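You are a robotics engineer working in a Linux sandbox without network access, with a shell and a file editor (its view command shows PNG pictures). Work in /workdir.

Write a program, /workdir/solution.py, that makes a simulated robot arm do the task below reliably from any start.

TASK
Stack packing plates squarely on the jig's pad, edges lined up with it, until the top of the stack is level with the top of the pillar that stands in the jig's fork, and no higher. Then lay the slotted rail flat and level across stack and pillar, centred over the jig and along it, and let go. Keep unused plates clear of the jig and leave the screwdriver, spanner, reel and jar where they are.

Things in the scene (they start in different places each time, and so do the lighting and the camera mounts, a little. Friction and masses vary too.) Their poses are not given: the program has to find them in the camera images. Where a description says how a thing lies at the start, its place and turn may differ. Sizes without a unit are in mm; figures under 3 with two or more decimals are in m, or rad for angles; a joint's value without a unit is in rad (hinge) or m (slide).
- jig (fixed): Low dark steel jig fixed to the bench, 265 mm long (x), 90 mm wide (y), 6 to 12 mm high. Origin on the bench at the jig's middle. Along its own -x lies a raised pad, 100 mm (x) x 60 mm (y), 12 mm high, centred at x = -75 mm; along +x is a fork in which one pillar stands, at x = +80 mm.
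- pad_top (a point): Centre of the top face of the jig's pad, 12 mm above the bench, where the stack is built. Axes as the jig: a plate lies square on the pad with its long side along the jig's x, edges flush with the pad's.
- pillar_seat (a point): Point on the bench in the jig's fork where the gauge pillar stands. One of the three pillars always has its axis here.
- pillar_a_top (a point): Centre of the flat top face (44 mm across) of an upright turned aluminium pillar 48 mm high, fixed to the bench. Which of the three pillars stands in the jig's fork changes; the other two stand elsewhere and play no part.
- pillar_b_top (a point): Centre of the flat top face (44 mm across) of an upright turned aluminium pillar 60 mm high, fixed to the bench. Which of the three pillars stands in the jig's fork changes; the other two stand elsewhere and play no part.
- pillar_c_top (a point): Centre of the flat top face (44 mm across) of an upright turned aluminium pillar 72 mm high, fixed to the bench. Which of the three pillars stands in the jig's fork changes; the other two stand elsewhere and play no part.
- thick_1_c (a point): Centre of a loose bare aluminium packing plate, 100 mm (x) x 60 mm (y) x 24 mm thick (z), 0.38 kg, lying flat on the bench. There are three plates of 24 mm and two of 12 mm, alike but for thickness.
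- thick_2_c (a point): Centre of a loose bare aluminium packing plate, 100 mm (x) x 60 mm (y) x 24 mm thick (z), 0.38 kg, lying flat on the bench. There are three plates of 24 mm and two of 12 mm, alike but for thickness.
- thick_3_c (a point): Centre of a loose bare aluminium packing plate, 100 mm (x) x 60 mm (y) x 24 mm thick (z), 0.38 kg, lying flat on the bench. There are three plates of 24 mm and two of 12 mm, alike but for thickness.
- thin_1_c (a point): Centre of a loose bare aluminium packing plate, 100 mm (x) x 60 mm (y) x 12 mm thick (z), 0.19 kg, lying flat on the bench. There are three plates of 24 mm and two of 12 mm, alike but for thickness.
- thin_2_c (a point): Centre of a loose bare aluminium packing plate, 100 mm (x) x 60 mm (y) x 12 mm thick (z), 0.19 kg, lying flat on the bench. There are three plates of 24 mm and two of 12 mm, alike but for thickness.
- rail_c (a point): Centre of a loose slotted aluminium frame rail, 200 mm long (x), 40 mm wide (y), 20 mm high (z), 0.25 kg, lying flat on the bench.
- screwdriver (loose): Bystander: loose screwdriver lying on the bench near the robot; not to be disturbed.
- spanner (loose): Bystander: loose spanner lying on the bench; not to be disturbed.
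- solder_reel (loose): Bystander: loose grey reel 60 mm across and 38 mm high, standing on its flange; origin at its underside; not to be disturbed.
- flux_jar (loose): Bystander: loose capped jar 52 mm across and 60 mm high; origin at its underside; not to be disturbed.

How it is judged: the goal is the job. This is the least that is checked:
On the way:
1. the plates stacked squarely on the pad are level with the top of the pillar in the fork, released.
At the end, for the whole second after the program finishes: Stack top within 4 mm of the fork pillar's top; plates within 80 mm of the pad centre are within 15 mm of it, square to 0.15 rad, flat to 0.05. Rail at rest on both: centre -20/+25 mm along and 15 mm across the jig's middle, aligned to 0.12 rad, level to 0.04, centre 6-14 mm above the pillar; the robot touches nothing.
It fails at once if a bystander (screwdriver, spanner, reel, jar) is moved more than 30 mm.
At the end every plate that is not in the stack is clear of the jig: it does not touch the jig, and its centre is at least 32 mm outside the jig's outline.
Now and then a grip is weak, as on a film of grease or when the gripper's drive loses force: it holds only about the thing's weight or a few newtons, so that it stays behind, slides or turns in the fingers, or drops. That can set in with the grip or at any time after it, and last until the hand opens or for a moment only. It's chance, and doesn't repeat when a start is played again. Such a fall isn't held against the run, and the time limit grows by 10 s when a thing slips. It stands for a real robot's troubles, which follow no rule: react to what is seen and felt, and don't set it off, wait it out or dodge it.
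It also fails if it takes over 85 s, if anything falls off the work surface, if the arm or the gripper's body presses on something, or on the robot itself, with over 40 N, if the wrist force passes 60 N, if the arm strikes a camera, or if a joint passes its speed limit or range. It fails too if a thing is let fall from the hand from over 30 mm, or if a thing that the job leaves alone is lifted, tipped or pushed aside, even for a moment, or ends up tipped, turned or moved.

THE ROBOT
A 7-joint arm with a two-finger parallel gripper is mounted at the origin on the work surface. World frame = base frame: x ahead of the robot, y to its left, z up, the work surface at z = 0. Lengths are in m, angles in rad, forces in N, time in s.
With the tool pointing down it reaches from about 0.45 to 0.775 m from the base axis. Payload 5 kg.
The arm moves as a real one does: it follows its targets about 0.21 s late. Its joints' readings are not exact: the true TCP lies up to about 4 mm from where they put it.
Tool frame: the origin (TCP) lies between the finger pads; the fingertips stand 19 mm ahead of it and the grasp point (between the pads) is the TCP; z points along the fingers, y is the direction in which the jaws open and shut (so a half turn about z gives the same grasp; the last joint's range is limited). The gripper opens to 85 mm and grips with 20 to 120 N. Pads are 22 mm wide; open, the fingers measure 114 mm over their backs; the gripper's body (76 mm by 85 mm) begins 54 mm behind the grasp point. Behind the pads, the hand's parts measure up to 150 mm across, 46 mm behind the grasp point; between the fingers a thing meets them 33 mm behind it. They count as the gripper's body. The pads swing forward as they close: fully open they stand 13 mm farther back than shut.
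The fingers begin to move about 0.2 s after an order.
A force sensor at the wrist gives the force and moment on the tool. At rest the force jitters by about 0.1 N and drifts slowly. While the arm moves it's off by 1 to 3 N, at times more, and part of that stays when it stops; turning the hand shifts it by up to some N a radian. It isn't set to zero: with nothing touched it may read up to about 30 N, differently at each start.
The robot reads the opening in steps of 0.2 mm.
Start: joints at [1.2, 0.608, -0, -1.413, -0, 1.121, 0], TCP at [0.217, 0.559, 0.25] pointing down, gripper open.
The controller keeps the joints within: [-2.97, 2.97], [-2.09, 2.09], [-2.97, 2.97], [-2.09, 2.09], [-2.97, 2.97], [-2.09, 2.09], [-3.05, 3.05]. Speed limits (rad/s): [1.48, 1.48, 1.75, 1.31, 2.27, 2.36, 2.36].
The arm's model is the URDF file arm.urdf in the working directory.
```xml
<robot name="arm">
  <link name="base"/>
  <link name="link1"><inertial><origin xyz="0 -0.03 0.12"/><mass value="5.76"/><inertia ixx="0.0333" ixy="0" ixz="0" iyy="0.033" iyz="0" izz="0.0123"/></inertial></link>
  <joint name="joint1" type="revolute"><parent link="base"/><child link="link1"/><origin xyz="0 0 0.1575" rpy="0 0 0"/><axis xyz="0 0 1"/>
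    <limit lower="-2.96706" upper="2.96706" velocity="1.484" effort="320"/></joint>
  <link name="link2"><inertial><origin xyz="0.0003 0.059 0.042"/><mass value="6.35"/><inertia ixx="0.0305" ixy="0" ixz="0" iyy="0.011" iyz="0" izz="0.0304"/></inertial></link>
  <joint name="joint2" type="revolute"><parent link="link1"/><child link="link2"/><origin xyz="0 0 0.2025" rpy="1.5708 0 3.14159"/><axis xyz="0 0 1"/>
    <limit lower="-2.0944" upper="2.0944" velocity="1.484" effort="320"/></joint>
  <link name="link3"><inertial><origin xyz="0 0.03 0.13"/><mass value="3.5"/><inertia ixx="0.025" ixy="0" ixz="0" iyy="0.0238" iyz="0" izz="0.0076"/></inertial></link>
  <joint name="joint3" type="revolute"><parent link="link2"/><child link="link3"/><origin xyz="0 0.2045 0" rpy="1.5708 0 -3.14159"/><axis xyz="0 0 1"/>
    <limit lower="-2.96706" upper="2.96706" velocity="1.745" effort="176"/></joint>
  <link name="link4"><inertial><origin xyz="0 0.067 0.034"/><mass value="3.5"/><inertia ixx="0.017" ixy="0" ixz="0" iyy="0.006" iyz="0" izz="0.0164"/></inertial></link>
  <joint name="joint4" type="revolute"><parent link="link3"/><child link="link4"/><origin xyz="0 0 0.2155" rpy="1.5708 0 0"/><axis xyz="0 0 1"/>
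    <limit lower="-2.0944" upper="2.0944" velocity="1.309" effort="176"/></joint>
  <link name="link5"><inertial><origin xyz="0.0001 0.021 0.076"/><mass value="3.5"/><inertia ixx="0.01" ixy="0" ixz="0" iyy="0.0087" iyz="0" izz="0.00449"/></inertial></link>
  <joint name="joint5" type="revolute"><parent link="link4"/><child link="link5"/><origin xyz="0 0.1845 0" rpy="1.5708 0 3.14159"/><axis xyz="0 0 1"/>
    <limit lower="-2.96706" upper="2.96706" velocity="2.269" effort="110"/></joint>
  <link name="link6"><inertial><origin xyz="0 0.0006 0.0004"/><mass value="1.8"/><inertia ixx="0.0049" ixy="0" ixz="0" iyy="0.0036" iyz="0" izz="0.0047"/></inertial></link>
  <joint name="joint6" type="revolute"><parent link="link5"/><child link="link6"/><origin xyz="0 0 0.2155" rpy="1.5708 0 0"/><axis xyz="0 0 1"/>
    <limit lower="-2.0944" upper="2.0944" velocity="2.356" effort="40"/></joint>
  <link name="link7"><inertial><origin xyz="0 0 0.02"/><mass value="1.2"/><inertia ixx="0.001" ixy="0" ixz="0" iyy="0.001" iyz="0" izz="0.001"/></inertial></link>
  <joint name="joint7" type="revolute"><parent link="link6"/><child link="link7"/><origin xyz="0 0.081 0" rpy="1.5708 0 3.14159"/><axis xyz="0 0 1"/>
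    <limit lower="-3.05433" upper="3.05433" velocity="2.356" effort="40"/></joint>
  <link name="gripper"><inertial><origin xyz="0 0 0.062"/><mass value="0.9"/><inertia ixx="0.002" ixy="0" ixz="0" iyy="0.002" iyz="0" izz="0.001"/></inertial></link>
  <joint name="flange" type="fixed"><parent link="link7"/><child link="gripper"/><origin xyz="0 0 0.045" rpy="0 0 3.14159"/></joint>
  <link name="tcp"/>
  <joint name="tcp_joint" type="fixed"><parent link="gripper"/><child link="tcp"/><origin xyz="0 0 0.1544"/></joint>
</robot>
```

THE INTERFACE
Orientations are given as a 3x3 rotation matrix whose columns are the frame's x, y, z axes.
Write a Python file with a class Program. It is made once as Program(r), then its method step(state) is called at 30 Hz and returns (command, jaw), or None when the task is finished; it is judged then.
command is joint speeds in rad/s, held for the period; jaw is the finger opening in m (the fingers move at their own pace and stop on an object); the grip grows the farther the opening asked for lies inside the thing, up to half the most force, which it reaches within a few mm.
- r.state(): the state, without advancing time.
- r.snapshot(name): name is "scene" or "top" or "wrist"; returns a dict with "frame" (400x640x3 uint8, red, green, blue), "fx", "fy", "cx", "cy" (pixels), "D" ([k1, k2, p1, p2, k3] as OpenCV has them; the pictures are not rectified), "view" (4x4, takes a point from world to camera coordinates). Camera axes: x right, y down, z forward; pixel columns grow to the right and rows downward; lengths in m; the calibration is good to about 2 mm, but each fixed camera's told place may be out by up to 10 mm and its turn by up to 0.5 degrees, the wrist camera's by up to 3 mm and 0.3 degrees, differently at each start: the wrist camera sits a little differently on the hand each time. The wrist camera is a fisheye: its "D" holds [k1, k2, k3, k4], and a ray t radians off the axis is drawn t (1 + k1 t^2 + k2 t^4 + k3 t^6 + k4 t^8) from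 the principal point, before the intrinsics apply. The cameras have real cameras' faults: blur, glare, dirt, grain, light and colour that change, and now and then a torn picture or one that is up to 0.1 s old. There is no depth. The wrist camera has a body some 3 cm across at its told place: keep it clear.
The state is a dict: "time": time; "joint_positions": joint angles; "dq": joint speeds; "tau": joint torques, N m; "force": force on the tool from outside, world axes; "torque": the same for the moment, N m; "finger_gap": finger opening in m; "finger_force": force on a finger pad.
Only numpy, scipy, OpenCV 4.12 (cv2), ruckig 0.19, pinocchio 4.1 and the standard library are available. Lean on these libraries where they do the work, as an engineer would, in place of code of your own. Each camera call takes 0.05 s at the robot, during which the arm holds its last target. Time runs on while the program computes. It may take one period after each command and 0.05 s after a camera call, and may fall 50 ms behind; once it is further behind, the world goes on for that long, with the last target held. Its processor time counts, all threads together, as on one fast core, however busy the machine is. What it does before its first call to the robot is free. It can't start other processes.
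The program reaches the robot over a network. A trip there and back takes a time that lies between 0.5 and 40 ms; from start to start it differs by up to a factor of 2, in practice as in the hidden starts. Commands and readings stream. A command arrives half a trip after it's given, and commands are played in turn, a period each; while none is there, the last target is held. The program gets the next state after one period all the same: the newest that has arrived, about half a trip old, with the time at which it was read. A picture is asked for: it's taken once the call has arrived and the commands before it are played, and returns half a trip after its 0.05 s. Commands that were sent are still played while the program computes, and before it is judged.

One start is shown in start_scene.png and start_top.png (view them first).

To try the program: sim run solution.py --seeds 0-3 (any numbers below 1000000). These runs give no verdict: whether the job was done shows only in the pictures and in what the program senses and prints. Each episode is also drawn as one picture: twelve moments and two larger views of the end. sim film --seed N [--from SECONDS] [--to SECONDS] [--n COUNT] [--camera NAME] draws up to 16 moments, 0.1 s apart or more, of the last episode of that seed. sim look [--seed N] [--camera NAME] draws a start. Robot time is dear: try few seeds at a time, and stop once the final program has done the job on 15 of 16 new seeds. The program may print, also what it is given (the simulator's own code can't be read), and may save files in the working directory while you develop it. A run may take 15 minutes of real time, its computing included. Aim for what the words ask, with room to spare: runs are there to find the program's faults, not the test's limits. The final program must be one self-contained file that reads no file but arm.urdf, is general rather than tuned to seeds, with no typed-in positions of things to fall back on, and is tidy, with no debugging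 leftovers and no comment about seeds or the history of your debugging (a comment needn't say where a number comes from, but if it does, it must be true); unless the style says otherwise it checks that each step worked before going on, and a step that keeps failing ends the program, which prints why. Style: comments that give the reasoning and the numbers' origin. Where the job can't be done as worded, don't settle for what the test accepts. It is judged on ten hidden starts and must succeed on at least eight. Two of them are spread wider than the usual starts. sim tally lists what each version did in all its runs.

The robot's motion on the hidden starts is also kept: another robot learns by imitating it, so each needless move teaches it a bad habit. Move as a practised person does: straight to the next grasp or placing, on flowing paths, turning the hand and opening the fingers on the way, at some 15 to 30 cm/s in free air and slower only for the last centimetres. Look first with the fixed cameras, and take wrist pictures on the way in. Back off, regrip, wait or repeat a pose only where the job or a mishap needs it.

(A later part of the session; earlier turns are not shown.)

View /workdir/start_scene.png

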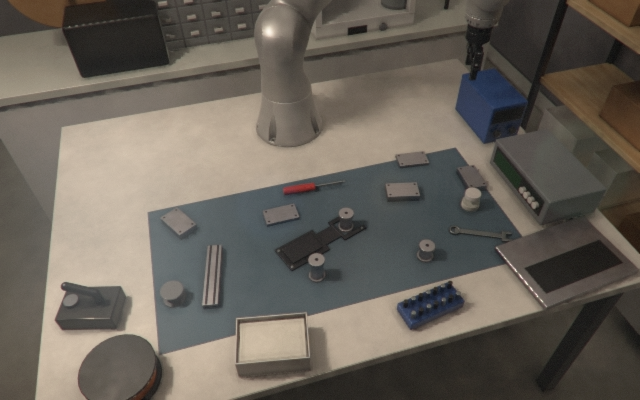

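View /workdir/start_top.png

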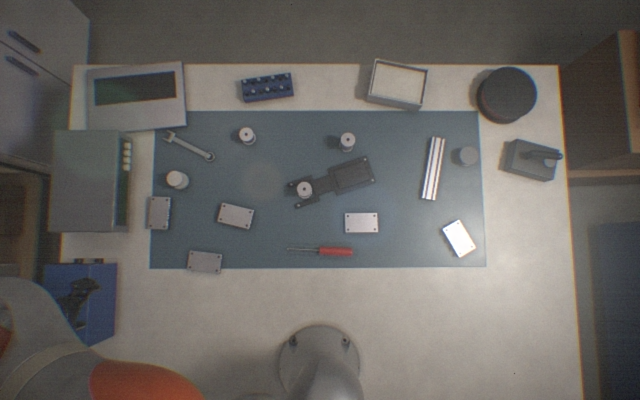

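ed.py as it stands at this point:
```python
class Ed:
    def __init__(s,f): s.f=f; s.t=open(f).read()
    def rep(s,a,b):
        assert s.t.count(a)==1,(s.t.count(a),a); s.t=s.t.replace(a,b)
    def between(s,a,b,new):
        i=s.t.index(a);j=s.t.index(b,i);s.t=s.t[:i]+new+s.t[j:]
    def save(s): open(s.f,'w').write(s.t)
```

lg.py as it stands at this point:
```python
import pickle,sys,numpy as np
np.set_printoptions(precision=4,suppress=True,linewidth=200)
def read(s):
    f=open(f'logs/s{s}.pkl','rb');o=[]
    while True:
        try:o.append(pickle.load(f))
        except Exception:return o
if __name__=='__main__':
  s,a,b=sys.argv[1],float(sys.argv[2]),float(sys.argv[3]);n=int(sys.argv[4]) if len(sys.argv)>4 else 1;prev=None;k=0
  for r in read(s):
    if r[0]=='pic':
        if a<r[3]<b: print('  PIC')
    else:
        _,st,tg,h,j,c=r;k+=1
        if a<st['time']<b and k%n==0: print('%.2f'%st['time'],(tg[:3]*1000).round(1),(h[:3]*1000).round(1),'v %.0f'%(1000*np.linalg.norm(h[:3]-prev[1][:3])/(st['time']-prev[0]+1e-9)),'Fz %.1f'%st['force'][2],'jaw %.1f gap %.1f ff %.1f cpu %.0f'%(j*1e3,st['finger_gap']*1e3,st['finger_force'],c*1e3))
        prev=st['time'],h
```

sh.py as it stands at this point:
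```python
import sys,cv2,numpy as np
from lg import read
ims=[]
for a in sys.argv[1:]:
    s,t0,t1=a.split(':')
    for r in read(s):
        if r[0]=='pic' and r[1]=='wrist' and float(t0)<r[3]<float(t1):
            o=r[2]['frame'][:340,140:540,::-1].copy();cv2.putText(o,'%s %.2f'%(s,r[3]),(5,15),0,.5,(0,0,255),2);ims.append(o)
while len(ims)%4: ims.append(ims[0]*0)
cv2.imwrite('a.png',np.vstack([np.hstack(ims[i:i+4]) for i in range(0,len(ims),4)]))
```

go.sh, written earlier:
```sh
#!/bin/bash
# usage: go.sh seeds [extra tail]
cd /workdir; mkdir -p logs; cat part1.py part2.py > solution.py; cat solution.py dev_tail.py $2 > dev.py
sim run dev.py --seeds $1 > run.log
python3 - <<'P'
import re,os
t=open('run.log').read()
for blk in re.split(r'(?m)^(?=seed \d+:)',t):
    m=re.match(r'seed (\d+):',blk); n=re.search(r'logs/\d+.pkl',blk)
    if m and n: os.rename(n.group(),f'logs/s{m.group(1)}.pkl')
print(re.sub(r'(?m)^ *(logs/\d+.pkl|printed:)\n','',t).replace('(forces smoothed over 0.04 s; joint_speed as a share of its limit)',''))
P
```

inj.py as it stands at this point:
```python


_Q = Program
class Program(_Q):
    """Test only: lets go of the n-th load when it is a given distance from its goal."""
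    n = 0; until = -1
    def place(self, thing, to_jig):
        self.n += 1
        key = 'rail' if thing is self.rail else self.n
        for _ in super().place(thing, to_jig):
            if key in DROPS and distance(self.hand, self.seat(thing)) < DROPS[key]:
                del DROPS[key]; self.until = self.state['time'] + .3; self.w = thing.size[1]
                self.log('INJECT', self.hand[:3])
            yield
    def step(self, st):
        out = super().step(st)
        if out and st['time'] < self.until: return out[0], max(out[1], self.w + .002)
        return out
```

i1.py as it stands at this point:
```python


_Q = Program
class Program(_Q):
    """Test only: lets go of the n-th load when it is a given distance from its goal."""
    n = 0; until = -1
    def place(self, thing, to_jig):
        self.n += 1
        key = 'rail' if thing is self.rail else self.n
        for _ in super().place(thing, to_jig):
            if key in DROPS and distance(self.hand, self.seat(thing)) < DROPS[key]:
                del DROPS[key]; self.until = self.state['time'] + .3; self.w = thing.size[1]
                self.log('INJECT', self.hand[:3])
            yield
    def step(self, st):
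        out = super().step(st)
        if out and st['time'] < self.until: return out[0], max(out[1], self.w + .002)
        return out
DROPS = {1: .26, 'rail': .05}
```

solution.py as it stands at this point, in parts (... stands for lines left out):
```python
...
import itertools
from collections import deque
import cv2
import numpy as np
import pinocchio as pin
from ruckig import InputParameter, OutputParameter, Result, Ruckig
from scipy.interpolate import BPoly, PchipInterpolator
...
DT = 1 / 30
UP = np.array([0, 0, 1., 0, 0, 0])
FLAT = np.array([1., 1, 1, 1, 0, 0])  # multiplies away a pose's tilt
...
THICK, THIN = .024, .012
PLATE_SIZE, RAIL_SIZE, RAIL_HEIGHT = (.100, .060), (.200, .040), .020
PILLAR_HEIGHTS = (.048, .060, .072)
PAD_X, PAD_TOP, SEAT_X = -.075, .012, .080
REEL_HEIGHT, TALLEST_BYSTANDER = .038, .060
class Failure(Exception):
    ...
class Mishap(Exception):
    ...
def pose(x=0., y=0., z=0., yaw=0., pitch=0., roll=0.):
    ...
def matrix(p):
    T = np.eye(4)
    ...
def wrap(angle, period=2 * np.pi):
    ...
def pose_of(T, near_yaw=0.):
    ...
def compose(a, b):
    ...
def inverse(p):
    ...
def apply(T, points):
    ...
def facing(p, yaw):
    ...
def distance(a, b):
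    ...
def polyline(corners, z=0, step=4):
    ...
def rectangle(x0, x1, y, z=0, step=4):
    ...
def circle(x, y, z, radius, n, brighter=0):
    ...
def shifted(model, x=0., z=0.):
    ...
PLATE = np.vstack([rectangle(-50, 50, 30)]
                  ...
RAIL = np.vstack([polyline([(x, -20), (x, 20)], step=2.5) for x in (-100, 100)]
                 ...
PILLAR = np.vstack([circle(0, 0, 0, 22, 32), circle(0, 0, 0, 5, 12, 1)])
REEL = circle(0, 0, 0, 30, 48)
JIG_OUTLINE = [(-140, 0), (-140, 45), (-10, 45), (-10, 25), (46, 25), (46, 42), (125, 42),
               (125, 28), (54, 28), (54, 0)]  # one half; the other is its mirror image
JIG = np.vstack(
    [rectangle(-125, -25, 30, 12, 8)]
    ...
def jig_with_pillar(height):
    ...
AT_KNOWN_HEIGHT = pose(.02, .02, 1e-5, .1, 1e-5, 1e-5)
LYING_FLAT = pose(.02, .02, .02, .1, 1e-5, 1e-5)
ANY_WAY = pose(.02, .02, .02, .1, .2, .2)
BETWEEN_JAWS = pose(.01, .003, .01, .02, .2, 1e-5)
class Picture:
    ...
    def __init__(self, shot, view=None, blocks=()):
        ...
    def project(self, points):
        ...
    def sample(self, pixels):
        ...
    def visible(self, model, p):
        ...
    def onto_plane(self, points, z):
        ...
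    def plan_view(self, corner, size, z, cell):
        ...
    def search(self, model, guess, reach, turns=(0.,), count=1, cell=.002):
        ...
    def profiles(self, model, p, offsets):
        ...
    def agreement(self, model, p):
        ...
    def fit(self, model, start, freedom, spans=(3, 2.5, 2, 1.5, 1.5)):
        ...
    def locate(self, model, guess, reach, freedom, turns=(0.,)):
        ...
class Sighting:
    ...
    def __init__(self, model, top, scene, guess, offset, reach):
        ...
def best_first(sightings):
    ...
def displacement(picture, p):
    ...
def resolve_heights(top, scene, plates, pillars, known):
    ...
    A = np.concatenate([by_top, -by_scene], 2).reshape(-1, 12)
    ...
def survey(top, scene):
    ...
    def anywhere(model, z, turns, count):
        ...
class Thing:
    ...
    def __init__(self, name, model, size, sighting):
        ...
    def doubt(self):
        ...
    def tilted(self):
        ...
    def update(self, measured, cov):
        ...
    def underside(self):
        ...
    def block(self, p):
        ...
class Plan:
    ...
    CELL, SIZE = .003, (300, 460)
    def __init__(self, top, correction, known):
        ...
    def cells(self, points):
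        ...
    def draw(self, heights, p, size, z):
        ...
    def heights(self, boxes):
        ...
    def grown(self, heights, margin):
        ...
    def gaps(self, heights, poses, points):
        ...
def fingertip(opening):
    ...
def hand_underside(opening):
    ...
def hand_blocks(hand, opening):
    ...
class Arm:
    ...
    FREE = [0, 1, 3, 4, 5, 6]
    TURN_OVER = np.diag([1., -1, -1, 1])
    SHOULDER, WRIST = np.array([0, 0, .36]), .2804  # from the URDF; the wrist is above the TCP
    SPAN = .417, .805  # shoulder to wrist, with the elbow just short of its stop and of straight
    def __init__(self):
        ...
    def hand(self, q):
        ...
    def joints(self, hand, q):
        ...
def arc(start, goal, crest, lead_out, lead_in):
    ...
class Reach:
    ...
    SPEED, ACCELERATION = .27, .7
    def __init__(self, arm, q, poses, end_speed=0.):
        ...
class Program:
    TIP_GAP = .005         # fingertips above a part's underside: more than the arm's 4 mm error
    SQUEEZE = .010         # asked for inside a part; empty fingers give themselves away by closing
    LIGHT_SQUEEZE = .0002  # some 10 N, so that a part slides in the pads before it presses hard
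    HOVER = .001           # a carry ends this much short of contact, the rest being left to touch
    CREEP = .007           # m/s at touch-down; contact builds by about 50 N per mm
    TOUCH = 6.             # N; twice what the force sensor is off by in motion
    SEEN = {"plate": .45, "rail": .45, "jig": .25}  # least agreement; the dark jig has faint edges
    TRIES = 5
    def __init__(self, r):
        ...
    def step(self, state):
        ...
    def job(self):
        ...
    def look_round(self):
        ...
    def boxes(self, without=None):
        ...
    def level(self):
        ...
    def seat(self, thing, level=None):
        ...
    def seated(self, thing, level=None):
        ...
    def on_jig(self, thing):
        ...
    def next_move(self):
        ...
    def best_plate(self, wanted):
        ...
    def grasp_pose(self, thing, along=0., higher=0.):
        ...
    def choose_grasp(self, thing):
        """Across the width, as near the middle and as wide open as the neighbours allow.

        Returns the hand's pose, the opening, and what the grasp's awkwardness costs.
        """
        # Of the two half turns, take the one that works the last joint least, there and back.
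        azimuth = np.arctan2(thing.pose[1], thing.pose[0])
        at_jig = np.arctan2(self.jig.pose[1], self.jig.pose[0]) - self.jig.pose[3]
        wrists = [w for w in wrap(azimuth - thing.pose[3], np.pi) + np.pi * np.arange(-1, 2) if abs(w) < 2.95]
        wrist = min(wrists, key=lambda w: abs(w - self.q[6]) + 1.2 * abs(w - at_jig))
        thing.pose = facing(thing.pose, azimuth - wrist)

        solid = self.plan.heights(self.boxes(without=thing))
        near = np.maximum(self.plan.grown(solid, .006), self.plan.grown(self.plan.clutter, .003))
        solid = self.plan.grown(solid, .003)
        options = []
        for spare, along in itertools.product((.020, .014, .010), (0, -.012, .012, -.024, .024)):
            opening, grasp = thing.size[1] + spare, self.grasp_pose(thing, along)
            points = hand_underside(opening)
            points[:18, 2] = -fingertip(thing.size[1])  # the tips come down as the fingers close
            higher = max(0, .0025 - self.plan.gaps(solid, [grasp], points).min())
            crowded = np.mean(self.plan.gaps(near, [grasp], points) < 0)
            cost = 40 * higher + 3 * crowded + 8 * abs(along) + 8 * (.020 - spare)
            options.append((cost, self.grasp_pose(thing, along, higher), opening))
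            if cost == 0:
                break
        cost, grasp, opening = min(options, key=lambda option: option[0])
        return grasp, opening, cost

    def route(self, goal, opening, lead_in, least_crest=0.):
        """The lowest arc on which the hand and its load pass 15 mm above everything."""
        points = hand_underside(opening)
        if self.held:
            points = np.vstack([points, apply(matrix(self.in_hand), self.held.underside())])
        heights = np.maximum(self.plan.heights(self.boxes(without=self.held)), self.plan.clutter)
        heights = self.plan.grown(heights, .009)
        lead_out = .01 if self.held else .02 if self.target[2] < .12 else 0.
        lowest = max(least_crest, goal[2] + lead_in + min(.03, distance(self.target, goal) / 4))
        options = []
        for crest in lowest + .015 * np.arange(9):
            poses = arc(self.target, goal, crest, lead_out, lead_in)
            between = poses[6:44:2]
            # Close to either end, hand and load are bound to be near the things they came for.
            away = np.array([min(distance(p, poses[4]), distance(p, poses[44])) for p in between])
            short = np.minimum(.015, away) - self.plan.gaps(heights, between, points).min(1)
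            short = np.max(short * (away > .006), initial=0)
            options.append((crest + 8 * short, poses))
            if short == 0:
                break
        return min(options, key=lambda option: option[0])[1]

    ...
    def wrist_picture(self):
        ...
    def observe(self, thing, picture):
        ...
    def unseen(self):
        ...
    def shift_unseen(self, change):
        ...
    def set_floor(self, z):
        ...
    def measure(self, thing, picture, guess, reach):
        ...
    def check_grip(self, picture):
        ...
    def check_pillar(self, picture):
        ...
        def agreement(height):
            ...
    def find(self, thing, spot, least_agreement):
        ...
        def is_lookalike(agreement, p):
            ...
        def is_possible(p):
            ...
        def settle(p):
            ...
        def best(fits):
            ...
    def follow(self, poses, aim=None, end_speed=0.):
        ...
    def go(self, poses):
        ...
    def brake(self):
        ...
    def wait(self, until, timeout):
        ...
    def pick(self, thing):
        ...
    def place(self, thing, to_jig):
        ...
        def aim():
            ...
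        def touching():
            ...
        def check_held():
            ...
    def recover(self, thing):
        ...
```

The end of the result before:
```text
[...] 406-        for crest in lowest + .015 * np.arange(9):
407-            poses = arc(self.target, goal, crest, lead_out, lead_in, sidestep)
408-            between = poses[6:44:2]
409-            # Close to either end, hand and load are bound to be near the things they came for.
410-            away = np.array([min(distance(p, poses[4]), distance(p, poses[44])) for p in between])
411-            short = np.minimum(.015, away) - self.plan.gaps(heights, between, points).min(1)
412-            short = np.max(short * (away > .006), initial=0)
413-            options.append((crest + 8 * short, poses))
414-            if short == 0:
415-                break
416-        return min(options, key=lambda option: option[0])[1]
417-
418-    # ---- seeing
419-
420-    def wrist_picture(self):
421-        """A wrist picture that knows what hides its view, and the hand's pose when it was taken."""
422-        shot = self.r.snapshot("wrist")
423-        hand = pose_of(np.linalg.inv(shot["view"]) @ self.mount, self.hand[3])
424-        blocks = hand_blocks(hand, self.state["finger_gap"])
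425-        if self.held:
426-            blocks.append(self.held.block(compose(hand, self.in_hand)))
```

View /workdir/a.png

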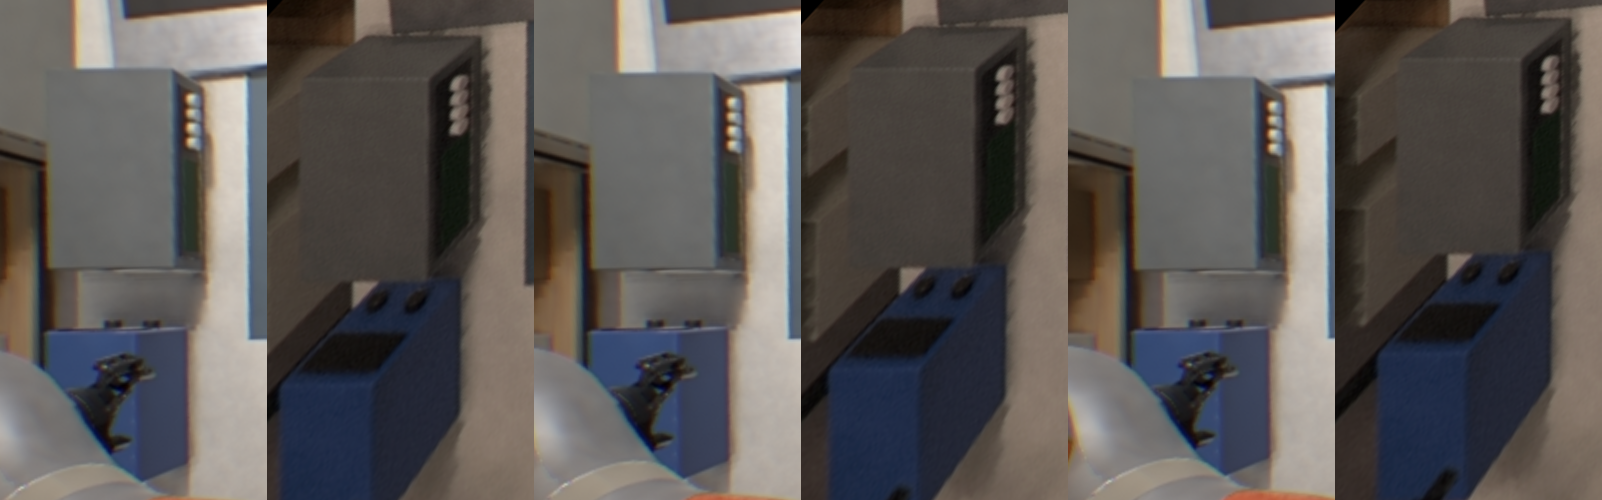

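```bash
cd /workdir; python3 - <<'E'
from ed import Ed
e=Ed('part2.py')
e.rep("(distance(self.target, goal) < .03 and self.target[2] > goal[2] + .005)","(apart(self.target, goal) < .03 and self.target[2] > goal[2] + .005)")
e.rep("min(distance(p, poses[4]), distance(p, poses[44]))","min(apart(p, poses[4]), apart(p, poses[44]))")
e.rep("min(.03, distance(self.target, goal) / 4)","min(.03, apart(self.target, goal) / 4)")
e.rep('''        points = hand_underside(opening)
        sidestep = pose()
''','''        def apart(a, b):
            return distance(a, b) + .1 * abs(a[3] - b[3])

        points, sidestep = hand_underside(opening), pose()
''')
e.save()
e=Ed('inj.py');e.rep("max(out[1], self.w + .002)","max(out[1], self.w + LOOSE)");e.t+="LOOSE = .002\n";e.save()
E
(cat inj.py; echo "DROPS = {1: .26, 'rail': .05}") > i1.py; ./go.sh 25 i1.py; (cat inj.py; echo "DROPS = {2: .03, 'rail': .05}; LOOSE = .0003") > i1.py; ./go.sh 24 i1.py
```

```text
seed 25: ran (22.56 s, 0.55 s of it while the program computed)
  peaks : {'wrist_N': 31.05, 'joint_speed': 0.57}
    0.00 pillar 0.06 jig [0.4829 0.0229 1.8612] [(0.012, 0.61, 0.2), (0.024, 0.4, -0.42), (0.024, 0.36, -0.21), (0.012, 0.4, 0.21), (0.024, 0.5, 0.31)]
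    0.00 pick plate 0.024 [0.5  0.31 1.3 ] open 0.08 cost 0.00
    3.81  held 0.92 [-0.4  0.5  3.4  2.6  0.   0. ] floor -1.7 z 18.8
    4.83 INJECT [0.5296 0.2081 0.0839]
    5.4 s: the plate has slipped from the fingers.
    5.96  cpu 0.06
    5.96  find True [ 0.5422  0.1101  0.0254  1.5724 -0.0017  0.1242] spot [0.5314 0.0622 0.0895] hand [0.5217 0.0044 0.0934 1.7653]
    5.96 pick plate 0.024 [0.54 0.11 1.57] open 0.07 cost 0.13
    7.99  held 0.88 [-0.   1.4  2.4 -7.2 10.9 -0. ] floor -1.7 z 24.8
    10.07  placed err [ 0.6 -0.2 -0.6 16. ] touch dz 1.9 Fmax 14
    10.07 pick plate 0.024 [ 0.36 -0.21  1.91] open 0.08 cost 0.00
    12.52  held 0.91 [-1.5  0.9  3.7 -9.3  0.1 -0. ] floor -2.1 z 18.2
    15.18  placed err [-0.1 -0.  -1.   4.1] touch dz -1.4 Fmax 22
    15.18 pick rail 0.02 [ 0.65 -0.27  2.01] open 0.06 cost 0.00
    17.77  held 0.89 [-1.2  0.9 -1.9 -0.9 -0.2  0. ] floor -0.3 z 21.5
    19.57 INJECT [ 0.5136 -0.0047  0.112 ]
    19.8 s: the rail has slipped from the fingers.
    20.18  cpu 0.12
    20.18  find True [ 0.4869  0.0194  0.0789  1.8271  0.     -0.    ] spot [0.4919 0.0167 0.1043] hand [0.4853 0.0226 0.107  1.8452]
    Done: 2 plates and the rail on the 60 mm pillar.
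seed 25 drawn, picture: /workdir/pics/film_40_25.png
1 run

seed 24: ran (30.13 s, 0.74 s of it while the program computed)
  peaks : {'wrist_N': 28.91, 'joint_speed': 0.45}
    0.00 pillar 0.048 jig [0.578  0.0626 1.4379] [(0.012, 0.5, 0.21), (0.024, 0.36, -0.41), (0.024, 0.31, -0.29), (0.012, 0.34, 0.27), (0.024, 0.54, 0.38)]
    0.00 pick plate 0.012 [0.5  0.21 1.12] open 0.08 cost 0.00
    3.01  obs plate True 0.86 meas [ 3.2 -5.2 -3.3 -2.4] doubt 1.6 z 0.090
    4.10  held 0.82 [-0.6  1.3 -9.3  1.9  0.3 -0. ] floor -2.5 z 18.8
    4.6 s: the plate has slipped from the fingers.
    5.13  cpu 0.06
    5.13  find True [ 0.4965  0.2057  0.0091  1.1007  0.     -0.    ] spot [0.4992 0.2042 0.0378] hand [0.5153 0.175  0.0809 1.1488]
    5.13 pick plate 0.012 [0.5  0.21 1.1 ] open 0.08 cost 0.06
    6.94  held 0.82 [-0.7  1.3 -8.9  9.4  0.2  0. ] floor -2.5 z 18.4
    7.4 s: the plate has slipped from the fingers.
    7.97  cpu 0.07
    7.97  find True [ 0.4941  0.2067  0.0093  1.1049  0.     -0.    ] spot [0.4972 0.2054 0.0374] hand [0.5136 0.1762 0.0805 1.1514]
    7.97 pick plate 0.012 [0.49 0.21 1.1 ] open 0.074 cost 0.05
    9.72  held 0.83 [-0.5  1.4 -8.7  4.3  0.1  0. ] floor -2.5 z 18.1
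    11.18  obs jig True 0.53 meas [ 1.  -4.8  2.8  8.6] doubt 1.3 z 0.080
    12.52  placed err [1.1 0.4 0.1 1.9] touch dz -1.2 Fmax 13
    12.52 pick plate 0.024 [ 0.36 -0.42  1.81] open 0.08 cost 0.00
    14.55  obs plate False hidden meas  doubt 5.0 z 0.089
    15.97  held 0.88 [-1.6  1.2  2.6 -5.8 -0.4  0. ] floor -3.5 z 17.9
    19.61  placed err [ 0.2 -0.  -0.6 -2.5] touch dz -2.1 Fmax 23
    19.61 pick rail 0.02 [ 0.66 -0.24  1.35] open 0.06 cost 0.00
    21.03  obs rail True 0.82 meas [ 1.7 -3.7 -0.3  0.4] doubt 1.4 z 0.086
    22.13  held 0.93 [-0.9  1.2 -3.   2.5 -0.1 -0. ] floor -2.0 z 21.1
    23.90 INJECT [0.5966 0.0272 0.1142]
    24.1 s: the grip on the rail wavers.
    24.2 s: the rail has slipped from the fingers.
    24.77  cpu 0.18
    24.77  find True [0.5789 0.0519 0.0693 1.4106 0.0471 0.0897] spot [0.5841 0.0502 0.0938] hand [0.5821 0.0537 0.1665 1.4188]
    24.77 pick rail 0.02 [0.58 0.05 1.41] open 0.06 cost 0.00
    26.49  held 0.87 [ -0.6   2.1  -5.5   1.3 -39.5  -0. ] floor -2.0 z 72.7
    27.82  placed err [-0.1 -1.1 -0.3  8.3] touch dz 2.0 Fmax 17
    Done: 2 plates and the rail on the 48 mm pillar.
seed 24 drawn, picture: /workdir/pics/film_41_24.png
1 run
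```

```bash
cd /workdir; python3 lg.py 24 4.0 4.7 | cut -c1-130; python3 lg.py 24 6.9 7.5| cut -c1-130;  python3 lg.py 24 24.0 24.5| cut -c1-130; python3 lg.py 20 10.1 10.45 | cut -c1-130;python3 lg.py 1 4.2 4.62 | cut -c1-130; python3 sh.py 24:4:4.2 24:6.9:7 24:24.7:28
```

View /workdir/a.png

```text
4.03 [498.5 205.5  18.2] [498.5 205.5  18.5] v 4 Fz 4.4 jaw 50.0 gap 65.1 ff 0.0 cpu 0
4.07 [498.5 205.5  18.2] [498.5 205.5  18.5] v 3 Fz 4.0 jaw 50.0 gap 60.2 ff 0.2 cpu 0
  PIC
4.10 [498.5 205.5  18.7] [498.7 205.6  18.8] v 12 Fz 33.3 jaw 50.0 gap 58.4 ff 57.5 cpu 13
4.20 [498.5 205.5  19.9] [498.7 205.6  18.8] v 1 Fz 31.0 jaw 50.0 gap 58.4 ff 59.7 cpu 0
4.23 [498.5 205.5  21.6] [498.7 205.6  18.8] v 0 Fz 31.3 jaw 50.0 gap 58.4 ff 59.8 cpu 0
4.27 [498.5 205.5  24.4] [498.8 205.6  18.8] v 2 Fz 10.3 jaw 50.0 gap 58.1 ff 68.0 cpu 1
4.30 [498.5 205.5  27.9] [498.7 205.6  18.7] v 2 Fz 9.4 jaw 50.0 gap 58.1 ff 68.0 cpu 0
4.33 [498.5 205.4  32.2] [498.6 205.5  18.8] v 5 Fz 1.6 jaw 50.0 gap 59.2 ff 31.5 cpu 0
4.37 [498.6 205.3  37.2] [498.5 205.5  19.3] v 14 Fz 1.7 jaw 50.0 gap 59.7 ff 14.2 cpu 0
4.40 [498.9 204.7  43. ] [498.4 205.4  20.2] v 28 Fz 1.8 jaw 50.0 gap 59.7 ff 10.4 cpu 0
4.43 [499.7 203.3  48.9] [498.4 205.4  21.7] v 44 Fz 1.4 jaw 50.0 gap 59.7 ff 9.5 cpu 0
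4.47 [500.9 201.2  54.3] [498.4 205.4  23.7] v 61 Fz 1.5 jaw 50.0 gap 59.7 ff 7.9 cpu 0
4.50 [502.6 198.2  59.3] [498.4 205.4  26.4] v 80 Fz 1.9 jaw 50.0 gap 59.7 ff 4.9 cpu 0
4.53 [504.8 194.2  64. ] [498.5 205.2  29.7] v 100 Fz 3.0 jaw 50.0 gap 57.1 ff 0.0 cpu 0
4.57 [507.5 189.1  68.5] [498.8 204.9  33.6] v 117 Fz 2.8 jaw 50.0 gap 52.2 ff 0.0 cpu 0
4.60 [509.9 184.8  72.3] [499.2 204.2  37.8] v 130 Fz 3.4 jaw 85.0 gap 50.2 ff 0.0 cpu 0
4.63 [511.8 181.2  75.5] [499.9 203.1  42.3] v 141 Fz 3.8 jaw 85.0 gap 50.0 ff 0.0 cpu 0
4.67 [513.4 178.3  78.1] [501.  201.5  47. ] v 150 Fz 3.8 jaw 85.0 gap 50.0 ff 0.0 cpu 0
6.91 [496.4 206.6  17.8] [496.5 206.6  18.1] v 2 Fz 3.4 jaw 50.0 gap 60.2 ff 0.0 cpu 0
  PIC
6.94 [496.4 206.6  18.3] [496.6 206.7  18.4] v 11 Fz 33.0 jaw 50.0 gap 58.5 ff 57.7 cpu 13
7.04 [496.4 206.6  19.5] [496.7 206.7  18.4] v 1 Fz 29.6 jaw 50.0 gap 58.4 ff 59.9 cpu 0
7.08 [496.4 206.6  21.2] [496.7 206.7  18.4] v 0 Fz 30.3 jaw 50.0 gap 58.4 ff 60.0 cpu 0
7.11 [496.4 206.6  24. ] [496.7 206.7  18.4] v 0 Fz 5.5 jaw 50.0 gap 58.1 ff 67.4 cpu 0
7.14 [496.4 206.6  27.5] [496.7 206.7  18.3] v 2 Fz 10.5 jaw 50.0 gap 58.1 ff 68.1 cpu 0
7.17 [496.4 206.6  31.8] [496.6 206.7  18.5] v 5 Fz 0.6 jaw 50.0 gap 58.5 ff 55.4 cpu 0
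7.21 [496.5 206.5  36.9] [496.4 206.6  18.9] v 14 Fz 1.2 jaw 50.0 gap 59.5 ff 18.0 cpu 0
7.24 [496.9 205.8  42.6] [496.3 206.6  19.8] v 28 Fz 2.2 jaw 50.0 gap 59.9 ff 7.0 cpu 0
7.28 [497.7 204.5  48.5] [496.3 206.6  21.3] v 44 Fz 2.2 jaw 50.0 gap 59.9 ff 6.4 cpu 0
7.31 [498.9 202.3  53.9] [496.3 206.6  23.3] v 62 Fz 1.6 jaw 50.0 gap 59.9 ff 5.5 cpu 0
7.34 [500.6 199.4  58.9] [496.3 206.5  26. ] v 80 Fz 1.5 jaw 50.0 gap 59.9 ff 3.5 cpu 0
7.38 [502.9 195.4  63.6] [496.4 206.4  29.3] v 99 Fz 2.7 jaw 50.0 gap 58.4 ff 0.0 cpu 0
7.41 [505.7 190.4  68.1] [496.7 206.1  33.2] v 117 Fz 2.7 jaw 50.0 gap 53.5 ff 0.0 cpu 1
7.44 [508.1 186.   71.9] [497.2 205.4  37.4] v 130 Fz 3.4 jaw 85.0 gap 50.3 ff 0.0 cpu 0
7.47 [510.  182.4  75.1] [497.9 204.3  41.9] v 141 Fz 3.2 jaw 85.0 gap 50.0 ff 0.0 cpu 1
24.03 [581.9  53.7  82.7] [588.3  42.8 105.6] v 123 Fz 2.5 jaw 39.8 gap 38.7 ff 61.6 cpu 0
24.07 [581.9  53.7  80.4] [586.9  45.3 102.9] v 118 Fz 2.5 jaw 39.8 gap 38.7 ff 61.6 cpu 0
24.10 [581.9  53.7  78.3] [585.7  47.4  99.9] v 113 Fz 2.3 jaw 39.8 gap 38.7 ff 61.6 cpu 0
24.13 [581.9  53.7 100.9] [584.8  49.   96.9] v 108 Fz 0.9 jaw 39.8 gap 39.7 ff 15.0 cpu 0
24.17 [581.9  53.7 120.2] [584.1  50.2  93.8] v 101 Fz 3.2 jaw 65.0 gap 40.2 ff 0.0 cpu 1
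24.20 [581.9  53.7 136.3] [583.6  51.1  90.9] v 92 Fz 2.5 jaw 65.0 gap 40.3 ff 0.0 cpu 0
24.23 [581.9  53.7 149.1] [583.   51.8  89.1] v 62 Fz -3.0 jaw 65.0 gap 40.3 ff 0.0 cpu 0
24.27 [581.9  53.7 158.8] [582.3  52.3  90.2] v 41 Fz -3.5 jaw 65.0 gap 40.3 ff 0.0 cpu 0
24.30 [581.9  53.7 165.2] [582.   52.6  94.7] v 139 Fz -2.1 jaw 65.0 gap 40.3 ff 0.0 cpu 0
24.33 [581.9  53.7 168.4] [582.1  52.9 102.1] v 222 Fz 0.2 jaw 65.0 gap 40.3 ff 0.0 cpu 0
24.37 [581.9  53.7 168.4] [582.3  53.2 111.2] v 272 Fz 2.2 jaw 65.0 gap 40.3 ff 0.0 cpu 0
24.40 [581.9  53.7 168.4] [582.6  53.3 121. ] v 292 Fz 5.3 jaw 65.0 gap 41.7 ff 0.0 cpu 0
24.43 [581.9  53.7 168.4] [582.8  53.5 130.4] v 285 Fz 6.8 jaw 65.0 gap 46.2 ff 0.0 cpu 0
24.47 [581.9  53.7 168.4] [583.   53.5 138.9] v 255 Fz 6.9 jaw 65.0 gap 51.0 ff 0.0 cpu 0
10.13 [ 467.5 -169.2   30. ] [ 467.4 -169.2   32.4] v 14 Fz 0.1 jaw 59.8 gap 59.9 ff 8.8 cpu 0
10.17 [ 467.5 -169.2   29.8] [ 467.4 -169.2   32. ] v 12 Fz 0.8 jaw 59.8 gap 59.9 ff 8.8 cpu 0
10.20 [ 467.5 -169.2   29.5] [ 467.5 -169.2   31.6] v 11 Fz 1.6 jaw 59.8 gap 59.9 ff 8.8 cpu 1
10.23 [ 467.5 -169.2   29.3] [ 467.5 -169.2   31.3] v 9 Fz 2.3 jaw 59.8 gap 59.9 ff 8.8 cpu 0
10.27 [ 467.5 -169.2   29.1] [ 467.5 -169.2   31. ] v 9 Fz 2.5 jaw 59.8 gap 59.9 ff 8.7 cpu 0
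10.30 [ 467.5 -169.2   28.8] [ 467.5 -169.2   30.7] v 8 Fz 2.2 jaw 59.8 gap 59.9 ff 8.6 cpu 0
10.33 [ 467.5 -169.2   28.6] [ 467.5 -169.2   30.5] v 8 Fz 2.5 jaw 59.8 gap 59.9 ff 8.5 cpu 0
10.37 [ 467.5 -169.2   30.2] [ 467.5 -169.2   30.2] v 7 Fz 8.3 jaw 78.0 gap 59.9 ff 8.7 cpu 0
10.40 [ 467.5 -169.2   30.2] [ 467.5 -169.2   30. ] v 6 Fz 9.2 jaw 78.0 gap 59.9 ff 8.4 cpu 0
10.43 [ 467.5 -169.2   30.2] [ 467.6 -169.2   29.8] v 7 Fz 8.7 jaw 78.0 gap 59.9 ff 8.0 cpu 0
4.22 [452.1 205.9  27.9] [452.2 205.9  18.7] v 1 Fz -2.3 jaw 50.0 gap 58.9 ff 65.5 cpu 0
4.26 [452.1 205.8  32.2] [452.1 205.9  18.8] v 6 Fz -7.9 jaw 50.0 gap 58.9 ff 64.7 cpu 0
4.29 [452.1 205.7  37.2] [452.  205.8  19.4] v 17 Fz -6.9 jaw 50.0 gap 59.5 ff 27.2 cpu 1
4.33 [452.3 205.2  43. ] [451.9 205.8  20.4] v 32 Fz -6.2 jaw 50.0 gap 59.7 ff 14.6 cpu 0
4.36 [452.7 204.   49.2] [451.9 205.8  22.1] v 49 Fz -5.7 jaw 50.0 gap 59.7 ff 12.0 cpu 0
4.39 [453.3 202.1  55.1] [451.9 205.8  24.3] v 66 Fz -5.6 jaw 50.0 gap 59.7 ff 11.1 cpu 0
4.42 [454.2 199.4  60.6] [452.  205.8  27.1] v 85 Fz -5.5 jaw 50.0 gap 59.7 ff 10.0 cpu 0
4.46 [455.3 195.7  65.8] [452.  205.6  30.6] v 105 Fz -5.5 jaw 50.0 gap 59.7 ff 8.7 cpu 0
4.49 [456.7 191.   70.8] [452.2 205.3  34.7] v 122 Fz -4.8 jaw 50.0 gap 59.7 ff 6.8 cpu 1
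4.53 [458.4 185.4  75.4] [452.5 204.6  39.2] v 137 Fz -4.5 jaw 50.0 gap 59.7 ff 3.5 cpu 0
4.56 [459.8 180.5  79.4] [452.9 203.5  44. ] v 148 Fz -3.5 jaw 85.0 gap 55.1 ff 0.0 cpu 0
4.59 [461.  176.5  82.7] [453.5 201.8  48.9] v 156 Fz -3.5 jaw 85.0 gap 50.8 ff 0.0 cpu 0
```

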